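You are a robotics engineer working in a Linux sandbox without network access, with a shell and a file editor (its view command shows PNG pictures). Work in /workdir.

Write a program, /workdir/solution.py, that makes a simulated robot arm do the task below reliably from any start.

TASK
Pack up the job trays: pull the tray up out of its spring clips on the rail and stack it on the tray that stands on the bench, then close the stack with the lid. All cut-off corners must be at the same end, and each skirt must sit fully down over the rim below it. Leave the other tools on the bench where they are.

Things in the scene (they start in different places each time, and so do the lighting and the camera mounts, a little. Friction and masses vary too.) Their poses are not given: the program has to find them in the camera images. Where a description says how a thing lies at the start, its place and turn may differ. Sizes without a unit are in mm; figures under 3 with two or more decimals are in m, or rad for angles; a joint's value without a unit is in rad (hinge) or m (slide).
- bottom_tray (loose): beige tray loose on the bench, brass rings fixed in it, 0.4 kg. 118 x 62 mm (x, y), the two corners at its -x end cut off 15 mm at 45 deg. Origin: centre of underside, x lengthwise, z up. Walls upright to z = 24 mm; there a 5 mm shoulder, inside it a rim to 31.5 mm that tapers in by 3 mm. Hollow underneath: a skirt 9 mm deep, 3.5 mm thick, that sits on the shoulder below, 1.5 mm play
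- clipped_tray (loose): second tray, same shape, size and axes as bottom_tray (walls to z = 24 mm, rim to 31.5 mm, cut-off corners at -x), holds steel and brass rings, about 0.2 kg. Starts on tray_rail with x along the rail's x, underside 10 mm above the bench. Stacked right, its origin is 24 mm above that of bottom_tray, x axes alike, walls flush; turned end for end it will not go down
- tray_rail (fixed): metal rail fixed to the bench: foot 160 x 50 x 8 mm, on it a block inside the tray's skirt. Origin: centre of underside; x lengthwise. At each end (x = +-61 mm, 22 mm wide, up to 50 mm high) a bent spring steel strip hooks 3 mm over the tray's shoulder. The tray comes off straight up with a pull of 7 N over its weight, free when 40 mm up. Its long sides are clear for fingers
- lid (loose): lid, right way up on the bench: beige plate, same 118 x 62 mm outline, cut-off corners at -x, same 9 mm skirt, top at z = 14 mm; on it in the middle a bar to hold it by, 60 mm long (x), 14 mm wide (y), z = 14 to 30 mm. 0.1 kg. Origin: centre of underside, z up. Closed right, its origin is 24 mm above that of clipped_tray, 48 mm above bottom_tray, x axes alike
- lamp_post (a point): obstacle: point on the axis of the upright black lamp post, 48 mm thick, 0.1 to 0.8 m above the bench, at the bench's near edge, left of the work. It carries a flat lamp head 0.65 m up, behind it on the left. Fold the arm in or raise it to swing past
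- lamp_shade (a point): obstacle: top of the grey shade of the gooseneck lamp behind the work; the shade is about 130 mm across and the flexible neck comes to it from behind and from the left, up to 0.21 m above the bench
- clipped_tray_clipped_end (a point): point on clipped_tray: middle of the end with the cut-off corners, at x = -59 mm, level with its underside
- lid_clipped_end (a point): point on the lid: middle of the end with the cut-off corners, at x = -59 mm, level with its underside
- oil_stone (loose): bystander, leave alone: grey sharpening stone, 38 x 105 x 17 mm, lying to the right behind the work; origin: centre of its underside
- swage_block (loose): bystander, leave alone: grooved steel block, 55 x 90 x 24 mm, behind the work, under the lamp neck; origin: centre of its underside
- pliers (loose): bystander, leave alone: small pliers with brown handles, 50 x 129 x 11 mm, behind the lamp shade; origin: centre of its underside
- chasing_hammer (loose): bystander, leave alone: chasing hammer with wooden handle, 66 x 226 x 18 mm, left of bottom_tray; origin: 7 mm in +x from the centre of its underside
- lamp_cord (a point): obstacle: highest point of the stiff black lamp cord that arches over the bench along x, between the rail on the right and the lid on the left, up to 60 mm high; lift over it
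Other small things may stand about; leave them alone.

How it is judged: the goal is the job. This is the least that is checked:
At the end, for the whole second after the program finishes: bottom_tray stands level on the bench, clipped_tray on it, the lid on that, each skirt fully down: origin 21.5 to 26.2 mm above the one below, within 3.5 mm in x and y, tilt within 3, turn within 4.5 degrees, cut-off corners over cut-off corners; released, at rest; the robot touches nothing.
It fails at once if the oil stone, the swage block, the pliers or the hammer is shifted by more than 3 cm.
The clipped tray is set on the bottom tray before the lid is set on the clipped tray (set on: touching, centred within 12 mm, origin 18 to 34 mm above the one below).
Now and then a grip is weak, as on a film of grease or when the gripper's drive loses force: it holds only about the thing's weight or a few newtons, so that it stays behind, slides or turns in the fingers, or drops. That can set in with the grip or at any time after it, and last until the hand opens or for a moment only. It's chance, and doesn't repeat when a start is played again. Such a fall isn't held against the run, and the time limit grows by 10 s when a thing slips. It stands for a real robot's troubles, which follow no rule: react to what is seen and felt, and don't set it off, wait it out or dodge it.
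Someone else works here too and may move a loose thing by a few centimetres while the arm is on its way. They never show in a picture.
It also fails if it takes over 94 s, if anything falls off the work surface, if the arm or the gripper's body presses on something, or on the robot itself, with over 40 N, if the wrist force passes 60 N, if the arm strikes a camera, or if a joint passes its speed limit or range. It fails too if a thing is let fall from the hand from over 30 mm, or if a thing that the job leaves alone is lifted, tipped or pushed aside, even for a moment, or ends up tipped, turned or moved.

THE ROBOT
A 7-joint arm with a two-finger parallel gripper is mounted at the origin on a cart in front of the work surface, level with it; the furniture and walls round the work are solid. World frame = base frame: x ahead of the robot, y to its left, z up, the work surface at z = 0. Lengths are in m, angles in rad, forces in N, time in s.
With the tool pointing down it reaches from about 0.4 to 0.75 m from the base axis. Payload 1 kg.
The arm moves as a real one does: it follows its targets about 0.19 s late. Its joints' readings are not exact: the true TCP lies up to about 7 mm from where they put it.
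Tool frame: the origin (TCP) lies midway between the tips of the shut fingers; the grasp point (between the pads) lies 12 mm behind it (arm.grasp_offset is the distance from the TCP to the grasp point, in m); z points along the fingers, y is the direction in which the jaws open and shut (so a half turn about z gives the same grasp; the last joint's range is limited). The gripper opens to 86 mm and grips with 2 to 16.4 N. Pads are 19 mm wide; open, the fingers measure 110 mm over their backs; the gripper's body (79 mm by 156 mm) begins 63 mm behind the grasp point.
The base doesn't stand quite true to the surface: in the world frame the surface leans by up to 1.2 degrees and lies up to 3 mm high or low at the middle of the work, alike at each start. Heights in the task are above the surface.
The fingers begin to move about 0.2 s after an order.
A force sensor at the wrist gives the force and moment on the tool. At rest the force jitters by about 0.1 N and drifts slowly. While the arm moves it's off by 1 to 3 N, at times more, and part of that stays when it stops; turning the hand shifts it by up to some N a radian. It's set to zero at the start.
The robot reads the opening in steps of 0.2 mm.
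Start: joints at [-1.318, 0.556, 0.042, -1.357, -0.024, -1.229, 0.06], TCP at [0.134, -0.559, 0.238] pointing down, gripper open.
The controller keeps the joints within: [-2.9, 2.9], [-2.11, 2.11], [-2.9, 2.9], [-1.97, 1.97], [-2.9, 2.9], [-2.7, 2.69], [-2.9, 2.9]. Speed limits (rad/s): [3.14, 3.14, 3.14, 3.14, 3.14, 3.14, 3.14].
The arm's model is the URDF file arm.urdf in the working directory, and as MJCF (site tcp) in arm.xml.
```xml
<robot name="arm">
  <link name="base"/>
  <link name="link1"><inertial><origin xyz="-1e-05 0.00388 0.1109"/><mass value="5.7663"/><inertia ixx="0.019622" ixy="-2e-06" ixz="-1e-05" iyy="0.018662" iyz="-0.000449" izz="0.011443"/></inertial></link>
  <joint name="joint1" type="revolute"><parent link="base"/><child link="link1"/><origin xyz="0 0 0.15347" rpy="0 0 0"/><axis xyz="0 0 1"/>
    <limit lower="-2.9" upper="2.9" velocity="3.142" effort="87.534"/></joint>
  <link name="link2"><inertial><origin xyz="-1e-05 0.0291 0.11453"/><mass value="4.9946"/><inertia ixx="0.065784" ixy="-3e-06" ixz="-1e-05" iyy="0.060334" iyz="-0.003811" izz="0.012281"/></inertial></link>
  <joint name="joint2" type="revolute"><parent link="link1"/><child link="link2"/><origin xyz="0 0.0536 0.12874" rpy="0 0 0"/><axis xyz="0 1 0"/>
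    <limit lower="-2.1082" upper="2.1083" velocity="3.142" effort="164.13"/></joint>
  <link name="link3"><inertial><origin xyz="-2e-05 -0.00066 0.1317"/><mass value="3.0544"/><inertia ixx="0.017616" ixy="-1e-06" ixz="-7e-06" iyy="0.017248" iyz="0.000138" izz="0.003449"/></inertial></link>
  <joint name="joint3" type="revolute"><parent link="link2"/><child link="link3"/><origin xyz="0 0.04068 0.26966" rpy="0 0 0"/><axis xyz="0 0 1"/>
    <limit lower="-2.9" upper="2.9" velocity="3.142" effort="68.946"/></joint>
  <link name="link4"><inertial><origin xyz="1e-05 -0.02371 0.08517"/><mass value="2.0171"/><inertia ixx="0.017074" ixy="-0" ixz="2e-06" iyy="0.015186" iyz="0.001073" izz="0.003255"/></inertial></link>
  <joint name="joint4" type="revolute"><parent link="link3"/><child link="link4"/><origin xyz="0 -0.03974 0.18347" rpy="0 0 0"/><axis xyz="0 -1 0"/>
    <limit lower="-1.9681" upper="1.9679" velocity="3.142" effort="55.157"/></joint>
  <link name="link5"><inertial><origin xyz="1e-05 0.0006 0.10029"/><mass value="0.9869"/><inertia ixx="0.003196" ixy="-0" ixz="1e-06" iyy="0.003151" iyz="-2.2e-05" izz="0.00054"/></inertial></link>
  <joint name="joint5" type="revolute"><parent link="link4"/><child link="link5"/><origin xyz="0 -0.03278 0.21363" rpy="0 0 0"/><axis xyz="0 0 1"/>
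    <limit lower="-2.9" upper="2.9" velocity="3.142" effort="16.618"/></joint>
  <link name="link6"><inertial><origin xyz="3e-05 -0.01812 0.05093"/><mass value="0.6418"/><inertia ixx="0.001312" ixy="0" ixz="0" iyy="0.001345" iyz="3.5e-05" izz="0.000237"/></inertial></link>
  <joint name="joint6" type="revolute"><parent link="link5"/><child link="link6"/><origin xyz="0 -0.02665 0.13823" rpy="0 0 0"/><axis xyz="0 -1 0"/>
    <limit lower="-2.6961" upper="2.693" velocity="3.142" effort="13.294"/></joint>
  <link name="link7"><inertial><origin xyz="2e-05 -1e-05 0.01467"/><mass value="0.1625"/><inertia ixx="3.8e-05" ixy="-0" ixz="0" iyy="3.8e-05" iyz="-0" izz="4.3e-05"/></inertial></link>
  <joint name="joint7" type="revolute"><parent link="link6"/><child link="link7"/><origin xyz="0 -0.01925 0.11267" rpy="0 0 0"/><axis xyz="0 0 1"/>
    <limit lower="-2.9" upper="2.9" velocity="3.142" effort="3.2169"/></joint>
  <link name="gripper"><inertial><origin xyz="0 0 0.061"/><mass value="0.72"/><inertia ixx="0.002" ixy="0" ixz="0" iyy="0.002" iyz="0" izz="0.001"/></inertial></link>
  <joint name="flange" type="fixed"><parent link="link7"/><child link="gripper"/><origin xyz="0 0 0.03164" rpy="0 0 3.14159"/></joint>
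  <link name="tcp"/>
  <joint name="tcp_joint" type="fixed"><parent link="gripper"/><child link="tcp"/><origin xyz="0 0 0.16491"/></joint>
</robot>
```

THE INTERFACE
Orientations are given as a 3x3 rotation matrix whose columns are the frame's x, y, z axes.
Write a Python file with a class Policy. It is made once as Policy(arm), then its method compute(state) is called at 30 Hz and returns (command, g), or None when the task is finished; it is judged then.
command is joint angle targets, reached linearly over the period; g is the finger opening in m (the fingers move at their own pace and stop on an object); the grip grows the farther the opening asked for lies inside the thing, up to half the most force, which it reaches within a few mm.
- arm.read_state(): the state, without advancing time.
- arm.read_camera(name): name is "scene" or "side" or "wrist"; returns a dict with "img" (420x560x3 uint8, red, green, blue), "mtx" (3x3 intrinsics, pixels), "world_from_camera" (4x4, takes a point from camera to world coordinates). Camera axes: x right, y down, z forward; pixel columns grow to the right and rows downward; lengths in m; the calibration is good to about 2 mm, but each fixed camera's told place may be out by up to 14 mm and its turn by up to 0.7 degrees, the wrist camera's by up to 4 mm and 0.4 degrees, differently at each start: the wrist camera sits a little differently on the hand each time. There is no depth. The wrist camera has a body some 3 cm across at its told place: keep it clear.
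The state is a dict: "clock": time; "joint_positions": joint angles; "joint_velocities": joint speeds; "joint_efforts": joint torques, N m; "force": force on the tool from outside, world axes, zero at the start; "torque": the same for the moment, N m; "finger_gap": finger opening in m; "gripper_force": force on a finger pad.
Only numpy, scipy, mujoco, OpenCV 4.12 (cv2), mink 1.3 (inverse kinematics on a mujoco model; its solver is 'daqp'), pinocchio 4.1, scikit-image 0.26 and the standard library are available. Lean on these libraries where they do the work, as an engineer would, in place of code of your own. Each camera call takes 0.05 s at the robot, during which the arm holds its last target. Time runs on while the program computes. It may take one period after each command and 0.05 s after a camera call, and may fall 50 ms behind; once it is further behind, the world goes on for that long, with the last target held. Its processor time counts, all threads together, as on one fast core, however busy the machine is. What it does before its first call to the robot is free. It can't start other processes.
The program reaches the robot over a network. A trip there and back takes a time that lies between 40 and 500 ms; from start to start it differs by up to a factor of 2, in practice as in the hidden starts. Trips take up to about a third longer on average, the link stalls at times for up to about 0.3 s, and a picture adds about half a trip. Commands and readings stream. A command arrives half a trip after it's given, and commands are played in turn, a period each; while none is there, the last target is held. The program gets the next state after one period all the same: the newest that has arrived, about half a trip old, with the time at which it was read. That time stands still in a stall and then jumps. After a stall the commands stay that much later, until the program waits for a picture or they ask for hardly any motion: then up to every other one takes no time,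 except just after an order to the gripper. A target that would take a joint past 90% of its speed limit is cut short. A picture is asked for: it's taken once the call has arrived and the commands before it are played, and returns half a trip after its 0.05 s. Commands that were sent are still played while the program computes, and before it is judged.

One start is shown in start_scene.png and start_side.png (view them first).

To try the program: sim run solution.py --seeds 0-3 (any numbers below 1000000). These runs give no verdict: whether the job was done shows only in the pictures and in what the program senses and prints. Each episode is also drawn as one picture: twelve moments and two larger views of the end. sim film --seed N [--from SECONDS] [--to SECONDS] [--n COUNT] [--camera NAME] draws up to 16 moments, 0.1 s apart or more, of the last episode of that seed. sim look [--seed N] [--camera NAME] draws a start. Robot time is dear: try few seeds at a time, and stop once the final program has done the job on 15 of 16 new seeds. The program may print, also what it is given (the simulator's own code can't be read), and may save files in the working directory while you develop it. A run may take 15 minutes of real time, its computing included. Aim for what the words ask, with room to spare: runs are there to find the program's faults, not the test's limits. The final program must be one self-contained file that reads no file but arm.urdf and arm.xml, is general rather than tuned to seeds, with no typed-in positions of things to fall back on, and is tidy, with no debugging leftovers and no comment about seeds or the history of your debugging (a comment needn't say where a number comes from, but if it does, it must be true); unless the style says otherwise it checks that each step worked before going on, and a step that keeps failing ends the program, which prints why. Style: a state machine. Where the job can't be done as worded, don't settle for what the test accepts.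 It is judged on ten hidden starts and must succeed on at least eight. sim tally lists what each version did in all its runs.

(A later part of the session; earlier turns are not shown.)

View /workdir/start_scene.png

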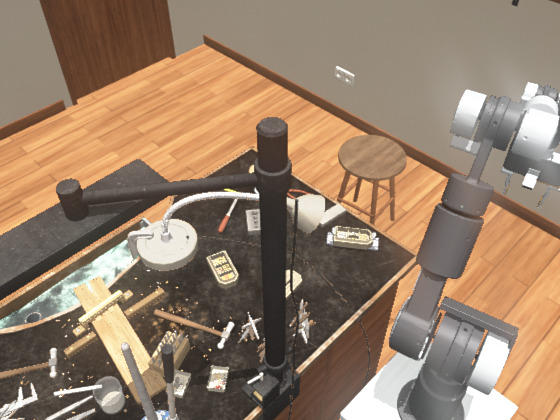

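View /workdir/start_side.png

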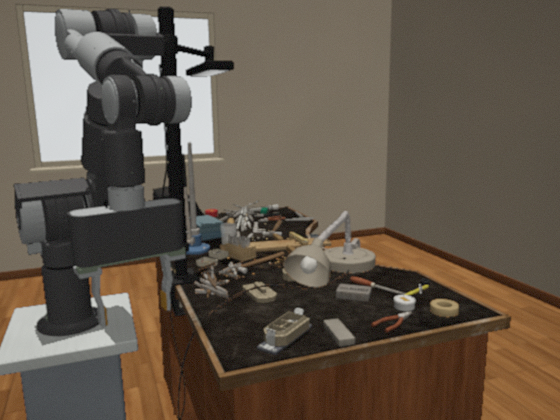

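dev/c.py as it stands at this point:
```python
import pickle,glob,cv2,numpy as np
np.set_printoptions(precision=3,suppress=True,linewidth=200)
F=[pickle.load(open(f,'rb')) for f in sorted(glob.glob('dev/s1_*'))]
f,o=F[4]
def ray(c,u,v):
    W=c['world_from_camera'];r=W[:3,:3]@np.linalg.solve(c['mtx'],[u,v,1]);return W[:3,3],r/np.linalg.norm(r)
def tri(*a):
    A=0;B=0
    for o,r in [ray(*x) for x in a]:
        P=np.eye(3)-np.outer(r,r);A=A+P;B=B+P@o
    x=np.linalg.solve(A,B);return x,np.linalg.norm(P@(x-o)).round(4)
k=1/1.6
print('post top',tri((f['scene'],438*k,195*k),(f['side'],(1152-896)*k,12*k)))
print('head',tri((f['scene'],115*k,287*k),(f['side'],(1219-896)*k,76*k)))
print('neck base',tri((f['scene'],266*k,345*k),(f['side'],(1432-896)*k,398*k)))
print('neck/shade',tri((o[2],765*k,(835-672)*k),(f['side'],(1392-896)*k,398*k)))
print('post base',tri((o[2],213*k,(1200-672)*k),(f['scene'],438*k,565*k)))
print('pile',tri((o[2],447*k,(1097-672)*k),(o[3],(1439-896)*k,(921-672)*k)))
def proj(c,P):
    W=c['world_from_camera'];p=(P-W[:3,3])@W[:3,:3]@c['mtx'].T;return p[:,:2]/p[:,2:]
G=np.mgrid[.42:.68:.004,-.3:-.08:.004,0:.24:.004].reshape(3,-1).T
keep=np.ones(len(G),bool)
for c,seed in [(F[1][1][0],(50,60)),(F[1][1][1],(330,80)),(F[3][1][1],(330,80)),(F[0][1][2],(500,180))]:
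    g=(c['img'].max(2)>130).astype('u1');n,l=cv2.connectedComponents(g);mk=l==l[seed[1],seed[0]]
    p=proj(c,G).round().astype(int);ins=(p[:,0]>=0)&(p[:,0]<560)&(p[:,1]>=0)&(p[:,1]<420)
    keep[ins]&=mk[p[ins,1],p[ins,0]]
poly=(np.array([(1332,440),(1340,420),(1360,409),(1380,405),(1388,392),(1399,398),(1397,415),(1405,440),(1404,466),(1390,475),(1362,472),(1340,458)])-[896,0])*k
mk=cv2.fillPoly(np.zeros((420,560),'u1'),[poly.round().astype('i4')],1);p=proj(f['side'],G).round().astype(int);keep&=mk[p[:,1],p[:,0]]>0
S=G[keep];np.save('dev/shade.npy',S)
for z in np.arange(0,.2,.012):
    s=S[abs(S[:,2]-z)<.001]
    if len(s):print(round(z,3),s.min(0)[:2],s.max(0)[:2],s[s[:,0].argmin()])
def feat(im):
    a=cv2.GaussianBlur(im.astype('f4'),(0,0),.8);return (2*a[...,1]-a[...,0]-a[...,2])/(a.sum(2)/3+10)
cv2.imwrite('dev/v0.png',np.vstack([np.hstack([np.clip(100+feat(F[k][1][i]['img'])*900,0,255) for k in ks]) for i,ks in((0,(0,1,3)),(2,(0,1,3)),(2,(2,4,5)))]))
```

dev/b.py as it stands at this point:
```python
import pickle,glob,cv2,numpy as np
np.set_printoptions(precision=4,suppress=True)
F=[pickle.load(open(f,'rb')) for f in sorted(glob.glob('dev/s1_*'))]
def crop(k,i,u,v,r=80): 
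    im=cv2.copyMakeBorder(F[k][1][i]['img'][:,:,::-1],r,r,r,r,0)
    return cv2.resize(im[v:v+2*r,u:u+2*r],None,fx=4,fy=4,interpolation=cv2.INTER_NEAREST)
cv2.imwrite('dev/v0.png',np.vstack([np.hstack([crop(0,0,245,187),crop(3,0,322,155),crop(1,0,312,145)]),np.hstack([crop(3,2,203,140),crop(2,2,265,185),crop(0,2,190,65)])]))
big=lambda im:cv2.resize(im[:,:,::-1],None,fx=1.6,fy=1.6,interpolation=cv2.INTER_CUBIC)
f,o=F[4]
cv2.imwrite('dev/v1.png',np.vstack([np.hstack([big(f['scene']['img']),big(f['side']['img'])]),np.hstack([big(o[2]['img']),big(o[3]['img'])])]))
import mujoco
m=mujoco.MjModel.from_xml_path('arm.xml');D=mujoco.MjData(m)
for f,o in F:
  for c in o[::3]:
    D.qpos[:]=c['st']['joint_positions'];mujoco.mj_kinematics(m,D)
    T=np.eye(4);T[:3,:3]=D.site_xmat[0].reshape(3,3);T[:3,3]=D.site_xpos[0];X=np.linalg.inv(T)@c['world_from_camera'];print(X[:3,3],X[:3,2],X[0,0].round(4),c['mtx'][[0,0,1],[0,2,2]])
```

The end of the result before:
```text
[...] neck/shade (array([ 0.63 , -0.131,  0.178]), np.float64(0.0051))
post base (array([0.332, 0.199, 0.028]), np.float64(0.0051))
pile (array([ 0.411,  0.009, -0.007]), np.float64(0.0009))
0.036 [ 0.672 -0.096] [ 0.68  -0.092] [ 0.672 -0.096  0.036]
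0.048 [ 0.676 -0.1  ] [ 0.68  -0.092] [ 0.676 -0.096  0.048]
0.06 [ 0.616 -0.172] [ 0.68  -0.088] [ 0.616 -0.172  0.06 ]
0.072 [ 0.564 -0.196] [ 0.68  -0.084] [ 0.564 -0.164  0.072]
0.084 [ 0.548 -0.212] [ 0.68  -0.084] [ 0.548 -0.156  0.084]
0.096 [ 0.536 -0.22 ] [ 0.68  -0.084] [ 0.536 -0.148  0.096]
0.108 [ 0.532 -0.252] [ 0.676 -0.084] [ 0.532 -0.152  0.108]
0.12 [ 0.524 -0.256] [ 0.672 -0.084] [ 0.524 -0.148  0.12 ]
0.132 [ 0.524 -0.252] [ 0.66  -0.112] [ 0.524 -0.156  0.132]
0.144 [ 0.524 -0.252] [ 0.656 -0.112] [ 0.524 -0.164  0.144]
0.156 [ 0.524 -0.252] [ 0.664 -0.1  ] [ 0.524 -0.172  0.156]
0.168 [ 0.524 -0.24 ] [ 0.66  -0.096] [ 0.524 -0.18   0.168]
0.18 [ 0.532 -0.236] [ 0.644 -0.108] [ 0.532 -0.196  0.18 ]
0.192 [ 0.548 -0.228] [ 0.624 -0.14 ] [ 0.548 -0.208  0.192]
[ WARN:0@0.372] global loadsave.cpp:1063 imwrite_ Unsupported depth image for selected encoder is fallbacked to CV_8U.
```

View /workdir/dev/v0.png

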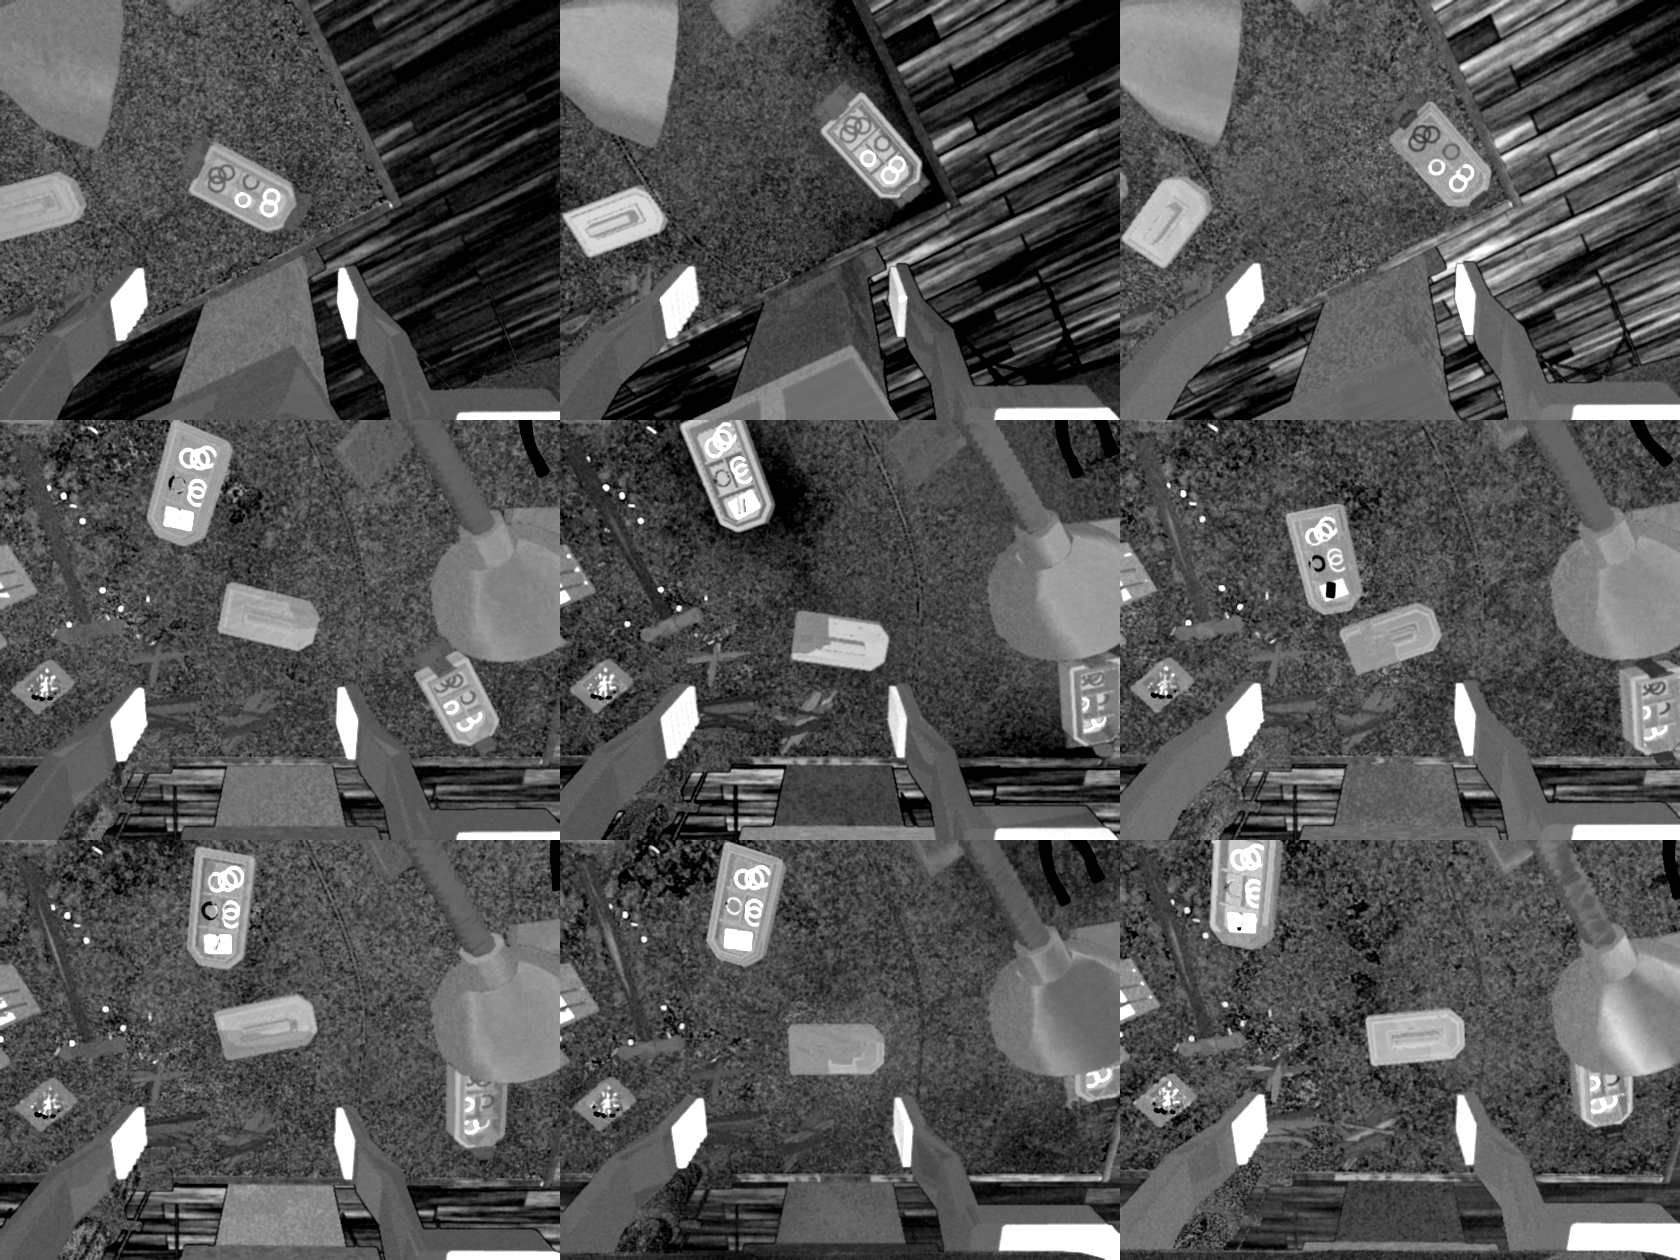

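```bash
cd /workdir; cat > dev/vis.py <<'E'
from dataclasses import dataclass
import cv2
import numpy as np
from scipy.ndimage import gaussian_filter1d, uniform_filter1d
from scipy.optimize import least_squares
from scipy.spatial.transform import Rotation
cv2.setNumThreads(1)
MM = 1e-3
OUTLINE = MM * np.array([(59, -31), (59, 31), (-44, 31), (-59, 16), (-59, -16), (-44, -31)])

def pose(position=(0, 0, 0), rotvec=(0, 0, 0)):
    T = np.eye(4)
    T[:3, :3] = Rotation.from_rotvec(rotvec).as_matrix()
    T[:3, 3] = position
    return T
def apply(T, points):
    return np.asarray(points) @ T[:3, :3].T + T[:3, 3]
def yaw_of(T): return np.arctan2(T[1,0],T[0,0])
inv=np.linalg.inv
def outline_at(z): return np.c_[OUTLINE, np.full(6, z)]

def yellowness(rgb):
    return (2 * rgb[..., 1] - rgb[..., 0] - rgb[..., 2]) / (rgb.mean(-1) + 10)

class View:
    def __init__(self, shot):
        self.rgb = shot["img"].astype(np.float32)
        self.K = np.asarray(shot["mtx"])
        self.camera = np.asarray(shot["world_from_camera"])
        self.yellow = yellowness(cv2.GaussianBlur(self.rgb, (0, 0), 0.8))
    def project(self, points):
        p = (points - self.camera[:3, 3]) @ self.camera[:3, :3] @ self.K.T
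        return p[..., :2] / p[..., 2:]
    def inside(self, px, margin=0):
        return np.all((px >= margin) & (px < np.array(self.rgb.shape[1::-1]) - 1 - margin), axis=-1)

def sample(image, px):
    return cv2.remap(image, px.astype(np.float32), None, cv2.INTER_LINEAR, borderMode=cv2.BORDER_REPLICATE)

CELL = 3 * MM
def make_templates():
    out = []
    for yaw in np.radians(np.arange(0, 360, 7.5)):
        corners = apply(pose(rotvec=(0, 0, yaw)), outline_at(0))[:, :2] / CELL + 27
        body = cv2.fillPoly(np.zeros((55, 55), np.uint8), [np.round(corners * 16).astype(np.int32)], 1, shift=4)
        disc = cv2.getStructuringElement(cv2.MORPH_ELLIPSE, (7, 7))
        inner, outer = body - cv2.erode(body, disc), cv2.dilate(body, disc) - body
        out.append((yaw, (0.7*inner / inner.sum()+0.3*body/body.sum() - outer / outer.sum()).astype(np.float32)))
    return out
TEMPLATES = make_templates()

def candidates(view, height, count=4):
    eye, axis = view.camera[:3, 3], view.camera[:3, 2]
    centre = eye + axis * (height - eye[2]) / axis[2]
    steps = np.arange(-0.8, 0.8, CELL / (eye[2] - height)) * (eye[2] - height)
    grid = centre + np.stack([*np.meshgrid(steps, steps), np.zeros((len(steps),) * 2)], -1)
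    px = view.project(grid)
    seen = view.inside(px)
    plan = sample(view.yellow, px)
    plan = np.clip((plan - np.median(plan[seen])) / 0.05, 0, 1)
    plan[~seen] = 0.3
    scores = np.array([cv2.filter2D(plan, -1, t) for _, t in TEMPLATES])
    best = scores.max(0) * seen
    found = []
    for _ in range(count):
        i = np.unravel_index(best.argmax(), best.shape)
        if best[i] < 0.3: break
        found.append((pose(grid[i], (0, 0, TEMPLATES[scores[:, i[0], i[1]].argmax()][0])),best[i]))
        best[np.linalg.norm(grid - grid[i], axis=-1) < 0.055] = 0
    return found

def silhouette(view, T, wall):
    """Points and tangents (part frame) of the edges that bound the part's picture."""
    eye = apply(inv(T), view.camera[:3, 3])
    points, tangents, sides = [], [], []
    for k,(a, b) in enumerate(zip(OUTLINE, np.roll(OUTLINE, -1, 0))):
        length = np.linalg.norm(b - a)
        t = (b - a) / length
        wall_seen = (eye[:2] - a) @ (t[1], -t[0]) > 0
        for s in np.linspace(4 * MM, length - 4 * MM, int(length / (3.5 * MM))):
            points.append([*(a + s * t), wall[0] if wall_seen else wall[1]])
            tangents.append([*t, 0]); sides.append(k)
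    return np.array(points), np.array(tangents), np.array(sides)

def find_edges(view, px, normals, reach):
    offsets = np.arange(-reach - 6, reach + 6.1, 0.5)
    along = normals[:, ::-1] * (1, -1)
    lines = px[:, None] + offsets[:, None] * normals[:, None]
    colour = np.mean([sample(view.rgb, lines + k * along[:, None]) for k in (-2, -1, 0, 1, 2)], axis=0)
    hue = uniform_filter1d(np.clip(yellowness(colour), -0.06, 0.12), 7, axis=1)
    step = np.roll(hue, 6, 1) - np.roll(hue, -7, 1)
    slope = np.linalg.norm(gaussian_filter1d(colour, 1.2, axis=1, order=1), axis=-1)
    contrast = slope / (colour.mean(-1) + 10)
    peak = (slope >= np.roll(slope, 1, 1)) & (slope > np.roll(slope, -1, 1)) & (np.abs(offsets) <= reach)
    score = np.where(peak, step * np.minimum(contrast / 0.08, 1), 0)
    rows, i = np.arange(len(px)), score.argmax(1)
    before, at, after = slope[rows, i - 1], slope[rows, i], slope[rows, i + 1]
    shift = offsets[i] + 0.25 * (after - before) / np.maximum(2 * at - before - after, 1e-6)
    return px + shift[:, None] * normals, score[rows, i] > 0.015

def fit(view, prior, wall, sigma, reaches=(10, 5, 3), dbg=None):
    sigma=np.array(sigma)
    x = np.zeros(6)
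    moved = lambda x: prior @ pose(x[:3] * sigma[:3], x[3:] * sigma[3:])
    for reach in reaches:
        T = moved(x)
        points, tangents, sides = silhouette(view, T, wall)
        px = view.project(apply(T, points))
        along = view.project(apply(T, points + MM * tangents)) - px
        normals = along[:, ::-1] * (-1, 1) / np.linalg.norm(along, axis=1, keepdims=True)
        visible = view.inside(px, 4)
        edges, good = find_edges(view, px, normals, reach)
        good &= visible
        def errors(x): return np.sum((view.project(apply(moved(x), points)) - edges) * normals, axis=1)
        c = reach / 5
        def residuals(x):
            e = errors(x)[good] / c
            return np.r_[np.sign(e) * np.sqrt(np.log1p(e * e)), x]
        x = least_squares(residuals, x, method="lm", max_nfev=70, xtol=1e-3, ftol=1e-3).x
    e=errors(x)
    hits = good & (np.abs(e) < 1.0)
    if dbg is not None: dbg.append((view.project(apply(moved(x), points)),edges,good,hits,e,sides))
    return moved(x), hits.sum() / max(visible.sum(), 1), hits.sum()

def brass(view,T):
    out=[]
    for x0,x1 in ((20,48),(-46,-20)):
        g=np.stack([*np.meshgrid(np.arange(x0,x1),np.arange(-16,17)),np.full((33,x1-x0),15)],-1)*MM
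        c=sample(view.rgb,view.project(apply(T,g)))
        out.append(np.mean((c[...,1]-c[...,2])/(c[...,1]+10)>0.33))
    return np.array(out)
E
cat > dev/d.py <<'E'
import pickle,glob,time,sys
sys.path.insert(0,'dev')
from vis import *
np.set_printoptions(precision=4,suppress=True,linewidth=200)
F=[pickle.load(open(f,'rb')) for f in sorted(glob.glob('dev/s1_*'))]
for k,(f,o) in enumerate(F):
  for i in (0,2,3):
    t=time.process_time();v=View(o[i]);C=candidates(v,.02);t1=time.process_time()-t
    for T,s in C:
        b=brass(v,T@pose((0,0,-.02)))
        h=.024 if b.max()>.05 else .014
        t=time.process_time()
        R=[fit(v,T@pose((0,0,-h),(0,0,a)),(0,h),[.01,.01,.01,.005,.005,.1]) for a in (0,np.pi)]
        R.sort(key=lambda r:-r[2]);T=R[0][0]
        print(k,i,round(s,2),T[:3,3],round(yaw_of(T),3),'q',round(R[0][1],2),R[0][2],R[1][2],'brass',brass(v,T).round(2),h,'t',round(t1,3),round(time.process_time()-t,3))
E
python3 dev/d.py
```

```text
0 0 0.61 [ 0.5152  0.0243 -0.0022] 1.321 q 0.94 65 56 brass [0. 0.] 0.014 t 0.213 0.047
0 0 0.58 [ 0.4064 -0.2215  0.0081] 0.558 q 0.88 84 63 brass [0.   0.26] 0.024 t 0.213 0.031
0 0 0.39 [ 0.5991 -0.079   0.0012] -2.491 q 0.44 35 24 brass [0. 0.] 0.014 t 0.213 0.046
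0 0 0.35 [ 0.2381 -0.1896  0.0062] 2.822 q 0.4 38 37 brass [0. 0.] 0.014 t 0.213 0.042
0 2 0.87 [ 0.5101  0.0214 -0.0028] 1.322 q 0.99 95 72 brass [0. 0.] 0.014 t 0.221 0.037
0 2 0.74 [ 0.6604  0.1105 -0.0009] -0.37 q 0.98 89 72 brass [0.31 0.51] 0.024 t 0.221 0.031
0 2 0.64 [ 0.3919 -0.2336 -0.0091] -2.587 q 0.67 64 63 brass [0.16 0.  ] 0.024 t 0.221 0.044
0 2 0.41 [ 0.1859 -0.3214  0.0047] 1.568 q 0.11 6 5 brass [0. 0.] 0.014 t 0.221 0.037
0 3 0.81 [ 0.5115  0.0224 -0.0026] 1.32 q 1.0 96 73 brass [0. 0.] 0.014 t 0.184 0.031
0 3 0.58 [ 0.662   0.1116 -0.0007] -0.367 q 0.92 88 69 brass [0.32 0.47] 0.024 t 0.184 0.034
0 3 0.46 [0.8025 0.1309 0.0042] 1.638 q 0.3 15 14 brass [0. 0.] 0.014 t 0.184 0.042
0 3 0.4 [0.1741 0.1329 0.003 ] 1.564 q 0.37 30 29 brass [0.96 0.06] 0.024 t 0.184 0.046
1 0 0.76 [ 0.4851  0.0103 -0.0036] 1.415 q 0.87 83 69 brass [0. 0.] 0.014 t 0.194 0.047
1 0 0.72 [ 0.4087 -0.315   0.0073] 0.235 q 0.94 90 63 brass [0.   0.26] 0.024 t 0.194 0.041
1 0 0.45 [ 0.1218 -0.1317  0.0099] 0.001 q 0.58 46 37 brass [0. 0.] 0.014 t 0.194 0.037
1 0 0.41 [ 0.2556 -0.4448 -0.0371] 1.563 q 0.54 52 47 brass [1. 1.] 0.024 t 0.194 0.038
1 2 0.88 [ 0.478   0.008  -0.0052] 1.412 q 0.81 78 56 brass [0. 0.] 0.014 t 0.164 0.042
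1 2 0.71 [ 0.6756  0.1342 -0.0258] 0.32 q 0.88 71 64 brass [0.34 0.76] 0.024 t 0.164 0.031
1 2 0.47 [ 0.3735 -0.3437 -0.03  ] 0.234 q 0.7 47 35 brass [0.   0.17] 0.024 t 0.164 0.042
1 2 0.41 [0.4197 0.3401 0.0074] -1.554 q 0.25 16 15 brass [0.02 0.  ] 0.014 t 0.164 0.047
1 3 0.82 [ 0.4827  0.006  -0.0042] 1.415 q 1.0 96 72 brass [0. 0.] 0.014 t 0.168 0.031
1 3 0.62 [ 0.6797  0.1245 -0.0018] 0.324 q 0.85 82 64 brass [0.36 0.6 ] 0.024 t 0.168 0.033
1 3 0.49 [0.7935 0.127  0.0159] 1.957 q 0.33 17 13 brass [0. 0.] 0.014 t 0.168 0.043
1 3 0.47 [0.1736 0.1345 0.0038] 1.564 q 0.37 30 27 brass [0.98 0.  ] 0.024 t 0.168 0.037
2 0 0.75 [ 0.4322 -0.2363 -0.0056] 0.133 q 0.8 77 70 brass [0.   0.27] 0.024 t 0.165 0.035
2 0 0.6 [ 0.5305  0.0266 -0.0055] 1.774 q 0.86 55 41 brass [0. 0.] 0.014 t 0.165 0.03
2 0 0.42 [ 0.2534 -0.4473 -0.0372] 1.555 q 0.56 54 51 brass [1. 1.] 0.024 t 0.165 0.037
2 0 0.4 [ 0.2381 -0.1914  0.0059] 2.817 q 0.39 37 35 brass [0. 0.] 0.014 t 0.165 0.035
2 2 0.78 [ 0.6568  0.0755 -0.0053] -0.156 q 0.89 85 63 brass [0.34 0.59] 0.024 t 0.165 0.039
2 2 0.78 [ 0.5221  0.0248 -0.0103] 1.778 q 0.99 95 63 brass [0. 0.] 0.014 t 0.165 0.035
2 2 0.46 [ 0.2367 -0.048   0.0045] 0.218 q 0.41 39 37 brass [0. 0.] 0.014 t 0.165 0.034
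2 2 0.44 [ 0.4285 -0.2407  0.0068] 0.126 q 0.71 68 56 brass [0.   0.19] 0.024 t 0.165 0.031
2 3 0.78 [ 0.5251  0.0281 -0.0067] 1.777 q 1.0 96 72 brass [0. 0.] 0.014 t 0.151 0.031
2 3 0.67 [ 0.6563  0.0771 -0.0033] -0.162 q 1.0 96 75 brass [0.34 0.53] 0.024 t 0.151 0.032
2 3 0.42 [ 0.2603 -0.0257  0.0076] 1.56 q 0.36 35 32 brass [0. 0.] 0.014 t 0.151 0.043
2 3 0.4 [0.6953 0.3806 0.0235] -2.858 q 0.35 17 13 brass [0. 0.] 0.014 t 0.151 0.046
3 0 0.77 [ 0.3963 -0.319   0.0105] 0.239 q 0.88 84 64 brass [0.  0.2] 0.024 t 0.171 0.037
3 0 0.77 [ 0.4918  0.0331 -0.017 ] 1.91 q 0.83 77 62 brass [0. 0.] 0.014 t 0.171 0.042
3 0 0.43 [ 0.6022 -0.0838  0.0089] -2.496 q 0.43 34 25 brass [0. 0.] 0.014 t 0.171 0.041
3 0 0.39 [ 0.6099 -0.1339  0.0092] -0.793 q 0.32 28 27 brass [0. 0.] 0.014 t 0.171 0.034
3 2 0.82 [ 0.5806  0.0937 -0.0008] 0.181 q 1.0 96 74 brass [0.31 0.51] 0.024 t 0.16 0.03
3 2 0.77 [ 0.4846  0.0184 -0.0038] 1.905 q 0.91 87 69 brass [0. 0.] 0.014 t 0.16 0.029
3 2 0.52 [ 0.4004 -0.3031  0.0317] 0.24 q 0.77 50 34 brass [0.   0.13] 0.014 t 0.16 0.047
3 2 0.4 [0.4292 0.3455 0.0096] 1.495 q 0.25 14 11 brass [0.   0.01] 0.014 t 0.16 0.041
3 3 0.73 [ 0.4849  0.0168 -0.0028] 1.908 q 0.98 94 69 brass [0. 0.] 0.014 t 0.152 0.033
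3 3 0.72 [ 0.5803  0.0921 -0.0009] 0.182 q 1.0 96 73 brass [0.31 0.51] 0.024 t 0.152 0.033
3 3 0.47 [0.7941 0.1304 0.015 ] -1.716 q 0.34 17 11 brass [0. 0.] 0.014 t 0.152 0.047
3 3 0.4 [ 0.2376 -0.1211  0.0064] -2.984 q 0.44 28 25 brass [1. 1.] 0.024 t 0.152 0.049
4 0 0.77 [ 0.4981  0.0127 -0.0057] 1.574 q 1.0 89 75 brass [0. 0.] 0.014 t 0.185 0.035
4 0 0.61 [ 0.497  -0.3054  0.0068] 0.216 q 0.85 82 61 brass [0.   0.24] 0.024 t 0.185 0.04
4 0 0.38 [ 0.6011 -0.0875  0.0088] -2.501 q 0.41 33 13 brass [0. 0.] 0.014 t 0.185 0.035
4 0 0.38 [ 0.2784 -0.2986  0.0048] 1.572 q 0.35 34 18 brass [0.66 1.  ] 0.024 t 0.185 0.052
4 2 0.74 [ 0.6602  0.1144 -0.0059] -0.295 q 0.98 91 69 brass [0.32 0.5 ] 0.024 t 0.165 0.03
4 2 0.66 [ 0.4938  0.0122 -0.0078] 1.571 q 0.91 87 70 brass [0. 0.] 0.014 t 0.165 0.031
4 2 0.41 [ 0.2599 -0.2701  0.0421] 1.563 q 0.66 63 54 brass [0. 0.] 0.014 t 0.165 0.035
4 2 0.36 [0.5671 0.3257 0.0053] 1.152 q 0.21 11 10 brass [0. 0.] 0.014 t 0.165 0.041
4 3 0.67 [ 0.493   0.0108 -0.0077] 1.573 q 0.93 89 69 brass [0. 0.] 0.014 t 0.157 0.029
4 3 0.64 [ 0.6598  0.113  -0.0062] -0.294 q 0.84 81 66 brass [0.31 0.47] 0.024 t 0.157 0.032
4 3 0.44 [0.793  0.1339 0.0097] 1.759 q 0.38 20 18 brass [0. 0.] 0.014 t 0.157 0.041
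4 3 0.42 [0.7033 0.3864 0.0198] 2.983 q 0.7 32 23 brass [0. 0.] 0.014 t 0.157 0.036
5 0 0.7 [ 0.5171 -0.01   -0.0087] 1.664 q 0.97 93 72 brass [0. 0.] 0.014 t 0.173 0.034
5 0 0.61 [ 0.4639 -0.2431 -0.0001] 0.195 q 0.9 86 65 brass [0.   0.29] 0.024 t 0.173 0.039
5 0 0.51 [ 0.1119 -0.13   -0.0116] -0.006 q 0.55 51 40 brass [0. 0.] 0.014 t 0.173 0.043
5 0 0.38 [ 0.3617 -0.0203 -0.0098] -1.541 q 0.24 23 23 brass [0.11 0.62] 0.024 t 0.173 0.046
5 2 0.76 [ 0.5101 -0.011  -0.0082] 1.662 q 0.7 67 66 brass [0. 0.] 0.014 t 0.203 0.043
5 2 0.6 [ 0.679   0.1797 -0.0058] -0.207 q 1.0 74 62 brass [0.36 0.71] 0.024 t 0.203 0.037
5 2 0.44 [ 0.4578 -0.2436  0.0045] 0.193 q 0.55 53 49 brass [0.   0.19] 0.024 t 0.203 0.039
5 2 0.39 [0.3832 0.2135 0.0017] 2.153 q 0.28 27 22 brass [0.09 0.63] 0.024 t 0.203 0.046
5 3 0.78 [ 0.5062 -0.014  -0.0056] 1.665 q 1.0 96 74 brass [0. 0.] 0.014 t 0.175 0.042
5 3 0.54 [ 0.6744  0.1764 -0.0057] -0.208 q 0.76 73 49 brass [0.34 0.84] 0.024 t 0.175 0.039
5 3 0.52 [0.7894 0.1184 0.0179] 1.619 q 0.37 19 16 brass [0. 0.] 0.014 t 0.175 0.045
5 3 0.4 [0.1727 0.0903 0.0043] 1.56 q 0.38 28 20 brass [0.01 0.  ] 0.014 t 0.175 0.033
```

```bash
cd /workdir; time (for s in $(seq 6 45); do p=$(sim look --seed $s | sed 's/picture: //'); mv $p dev/look_$s.png; done)
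cat > dev/e.py <<'E'
import pickle,glob,time,sys
sys.path.insert(0,'dev')
from vis import *
np.set_printoptions(precision=3,suppress=True,linewidth=200)
F=[pickle.load(open(f,'rb')) for f in sorted(glob.glob('dev/s1_*'))]
ref=F[4][0]['scene'];sift=cv2.SIFT_create()
mk=cv2.fillPoly(np.zeros((420,560),'u1'),[np.array([(0,280),(255,130),(420,245),(240,420),(0,420)])],255)
k0,d0=sift.detectAndCompute(ref['img'],mk)
S=np.load('dev/shade.npy');S=S[S[:,0]<.62]
out=[]
for s in range(6,46):
    im=cv2.imread(f'dev/look_{s}.png')[:,:,::-1].copy();k,d=sift.detectAndCompute(im,None)
    M=[a for a,b in cv2.BFMatcher().knnMatch(d0,d,k=2) if a.distance<.8*b.distance]
    H,_=cv2.findHomography(np.float32([k[a.trainIdx].pt for a in M]),np.float32([k0[a.queryIdx].pt for a in M]),cv2.RANSAC,1.5)
    v=View(dict(ref,img=cv2.warpPerspective(im,H,(560,420))))
    g=np.stack([*np.meshgrid(np.arange(.8,.28,-.002),np.arange(.35,-.42,-.002),indexing='ij')],-1);g=np.dstack([g,np.full(g.shape[:2],.03)])
    o=sample(v.rgb,v.project(g))[:,:,::-1].astype('u1').copy()
    h=cv2.convexHull(np.c_[(.35-S[:,1])/.002,(.8-S[:,0])/.002].astype('i4'));cv2.polylines(o,[h],1,(0,0,255));cv2.putText(o,str(s),(5,20),0,.7,(0,255,0),2)
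    out.append(o)
cv2.imwrite('dev/v0.png',np.vstack([np.hstack(out[i:i+5]) for i in range(0,40,5)]))
E
python3 dev/e.py
```

View /workdir/dev/v0.png

```text

real	4m50.595s
user	0m2.036s
sys	0m0.638s
```

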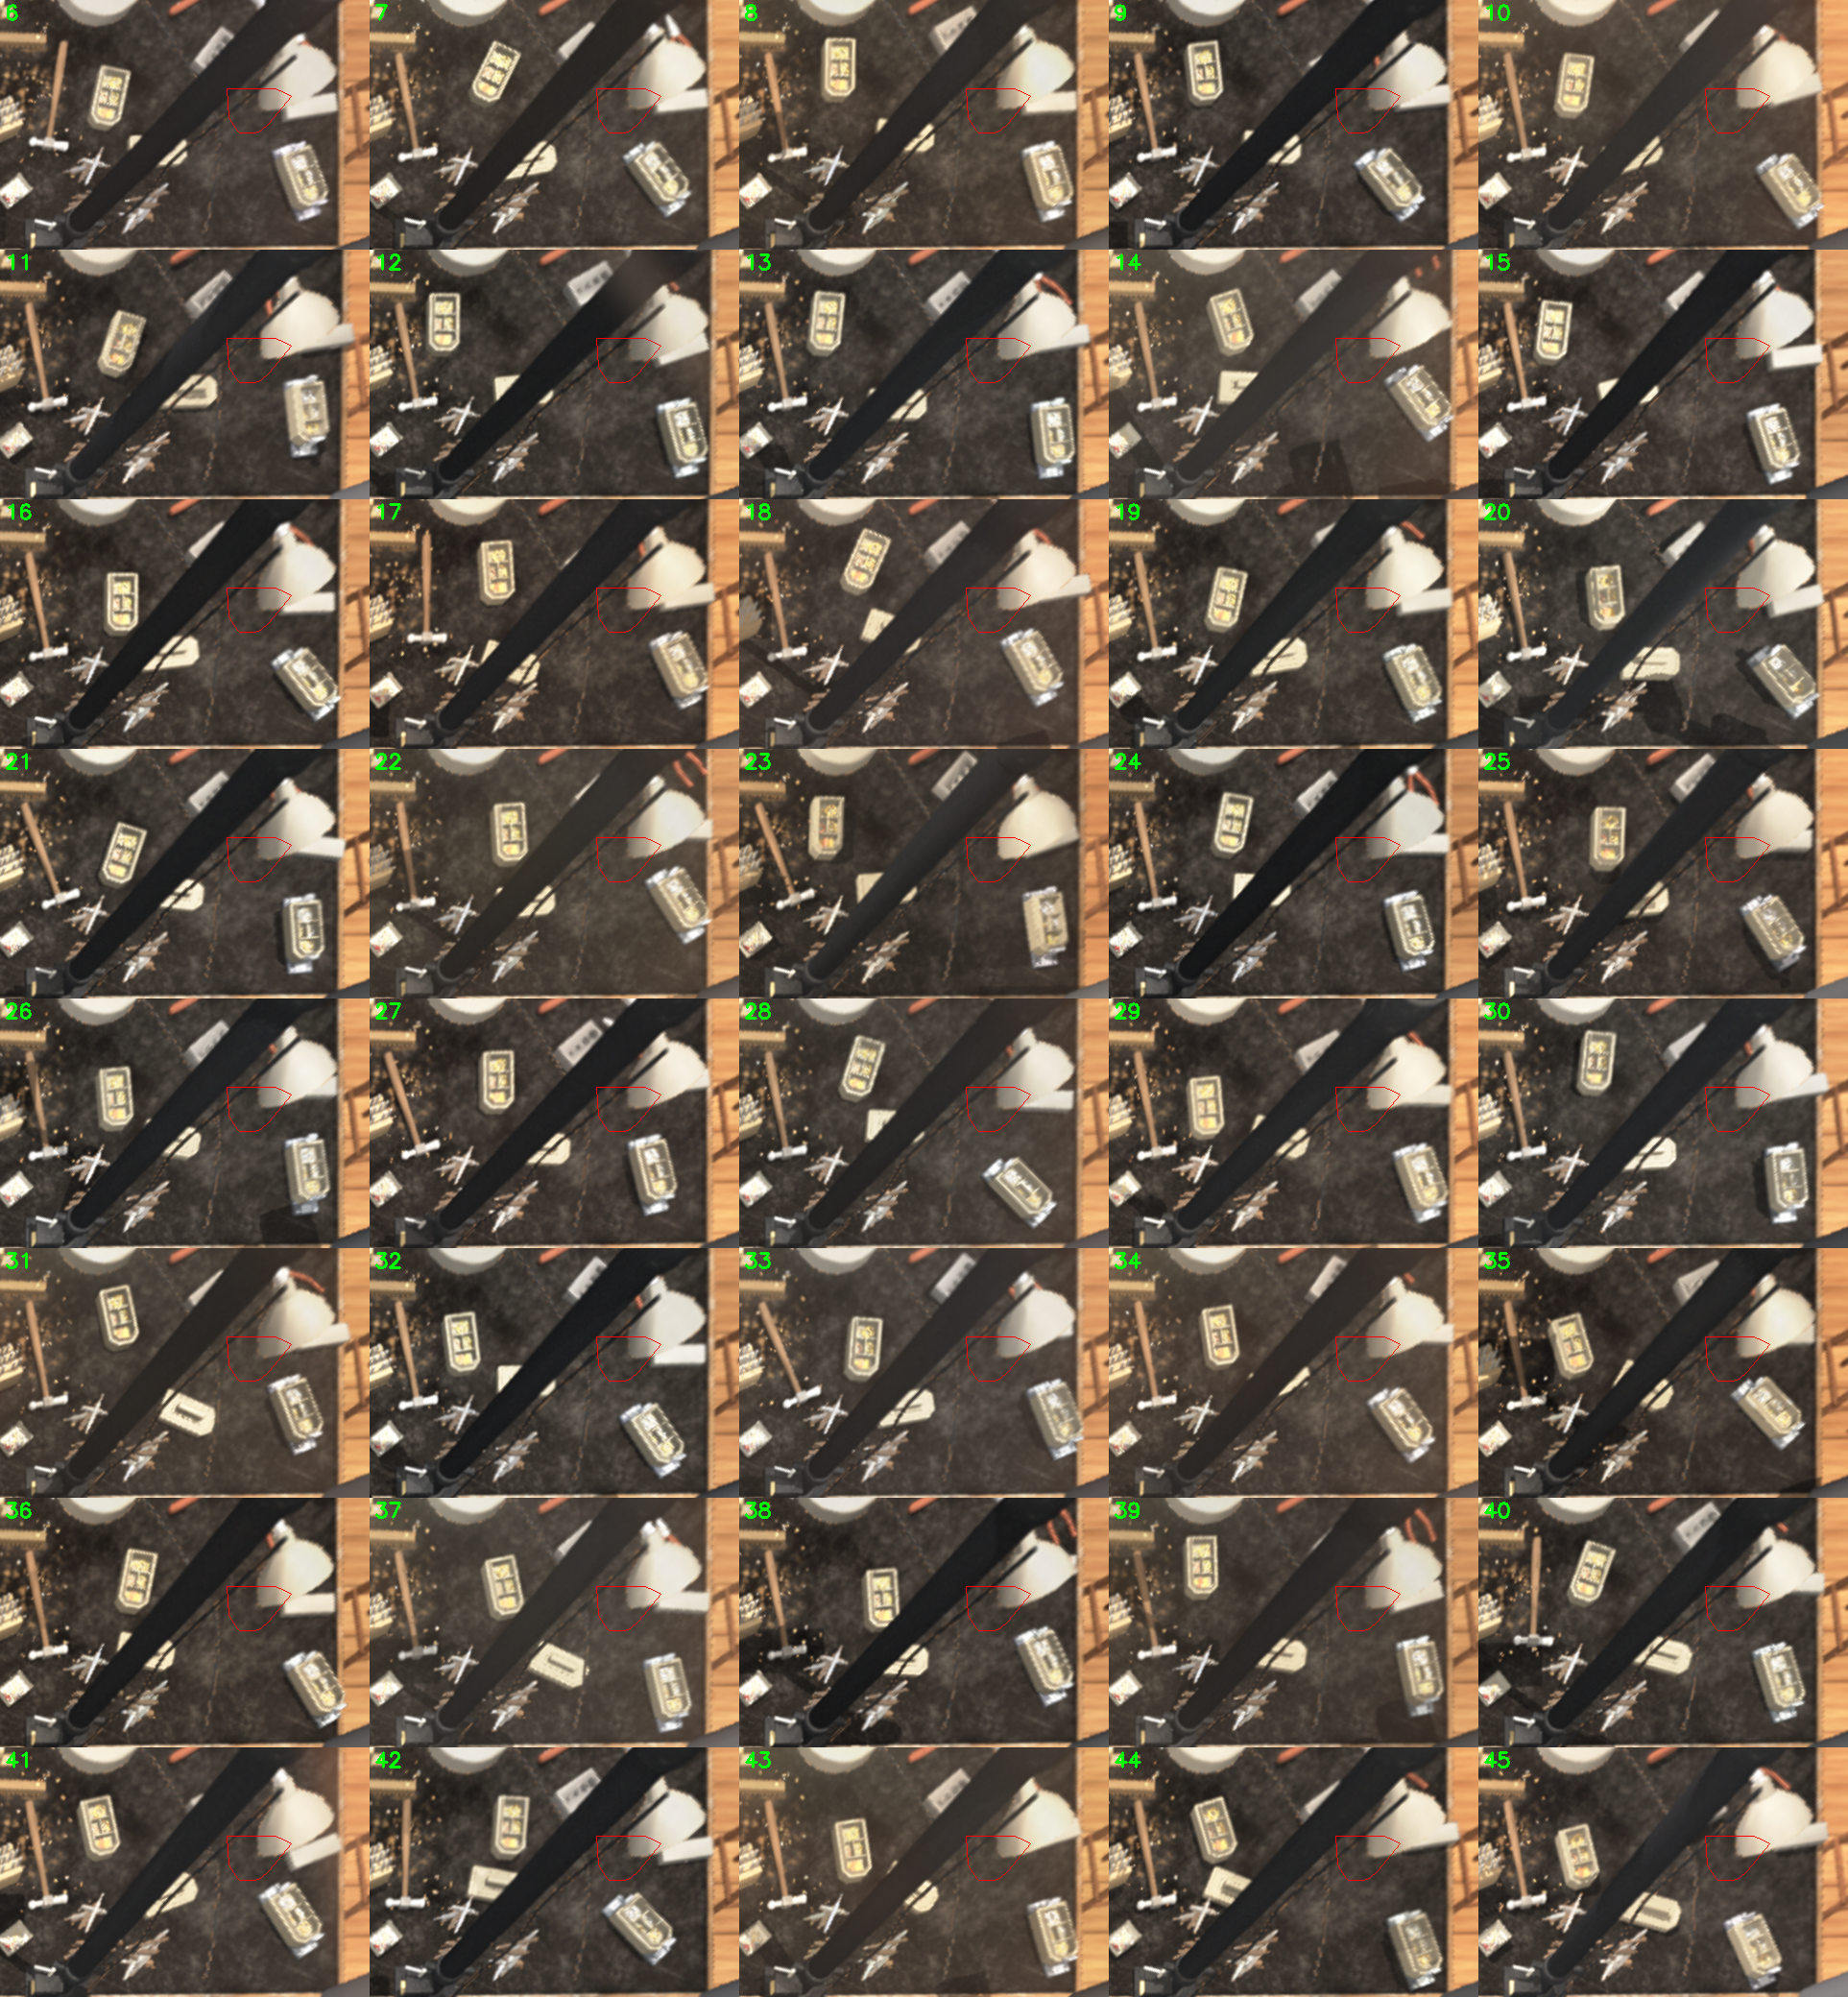

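```bash
cd /workdir; cat > dev/f.py <<'E'
import pickle,glob,time,sys,mujoco
sys.path.insert(0,'dev')
from vis import *
np.set_printoptions(precision=4,suppress=True,linewidth=200)
F=[pickle.load(open(f,'rb')) for f in sorted(glob.glob('dev/s1_*'))]
m=mujoco.MjModel.from_xml_path('arm.xml');D=mujoco.MjData(m)
def fk(q):
    D.qpos[:]=q;mujoco.mj_kinematics(m,D);T=np.eye(4);T[:3,:3]=D.site_xmat[0].reshape(3,3);T[:3,3]=D.site_xpos[0];return T
rows=[]
for k in (0,1,3,4):
    c=F[k][1][1];v=View(c);T=fk(c['q']);g=c['st']['finger_gap']
    im=cv2.resize(c['img'][:,:,::-1],None,fx=4,fy=4,interpolation=cv2.INTER_CUBIC)
    for s in (-1,1):
        P=np.array([(x,s*g/2,z) for x,z in((-.0095,0),(.0095,0),(.0095,-.023),(-.0095,-.023))])
        cv2.polylines(im,[(v.project(apply(T,P))*4+1.5).astype('i4')],1,(0,255,0))
    rows.append(np.hstack([im[1000:1440,320:720],im[1000:1440,1240:1640]]))
A=np.vstack([np.hstack(rows[:2]),np.hstack(rows[2:])])
d=pickle.load(open('dev/p0.pkl','rb'));fk(d['st']['joint_positions']);o=[]
for c in (F[4][0]['side'],d['side']):
    v=View(c);im=cv2.resize(c['img'][:,:,::-1],None,fx=3,fy=3,interpolation=cv2.INTER_CUBIC);im=cv2.convertScaleAbs(im,alpha=1.6)
    for b in (2,4,6):
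      for y in np.arange(-.15,.151,.05):
        p=v.project(D.xpos[b]+D.xmat[b].reshape(3,3)[:,1]*y)*3;cv2.circle(im,tuple(p.astype(int).tolist()),4,(0,0,255) if abs(y)<.001 else (0,255,0) if y>0 else (255,0,0),-1)
    o.append(im[:800,:800])
cv2.imwrite('dev/v0.png',np.vstack([A,np.hstack(o)]))
E
python3 dev/f.py
```

View /workdir/dev/v0.png

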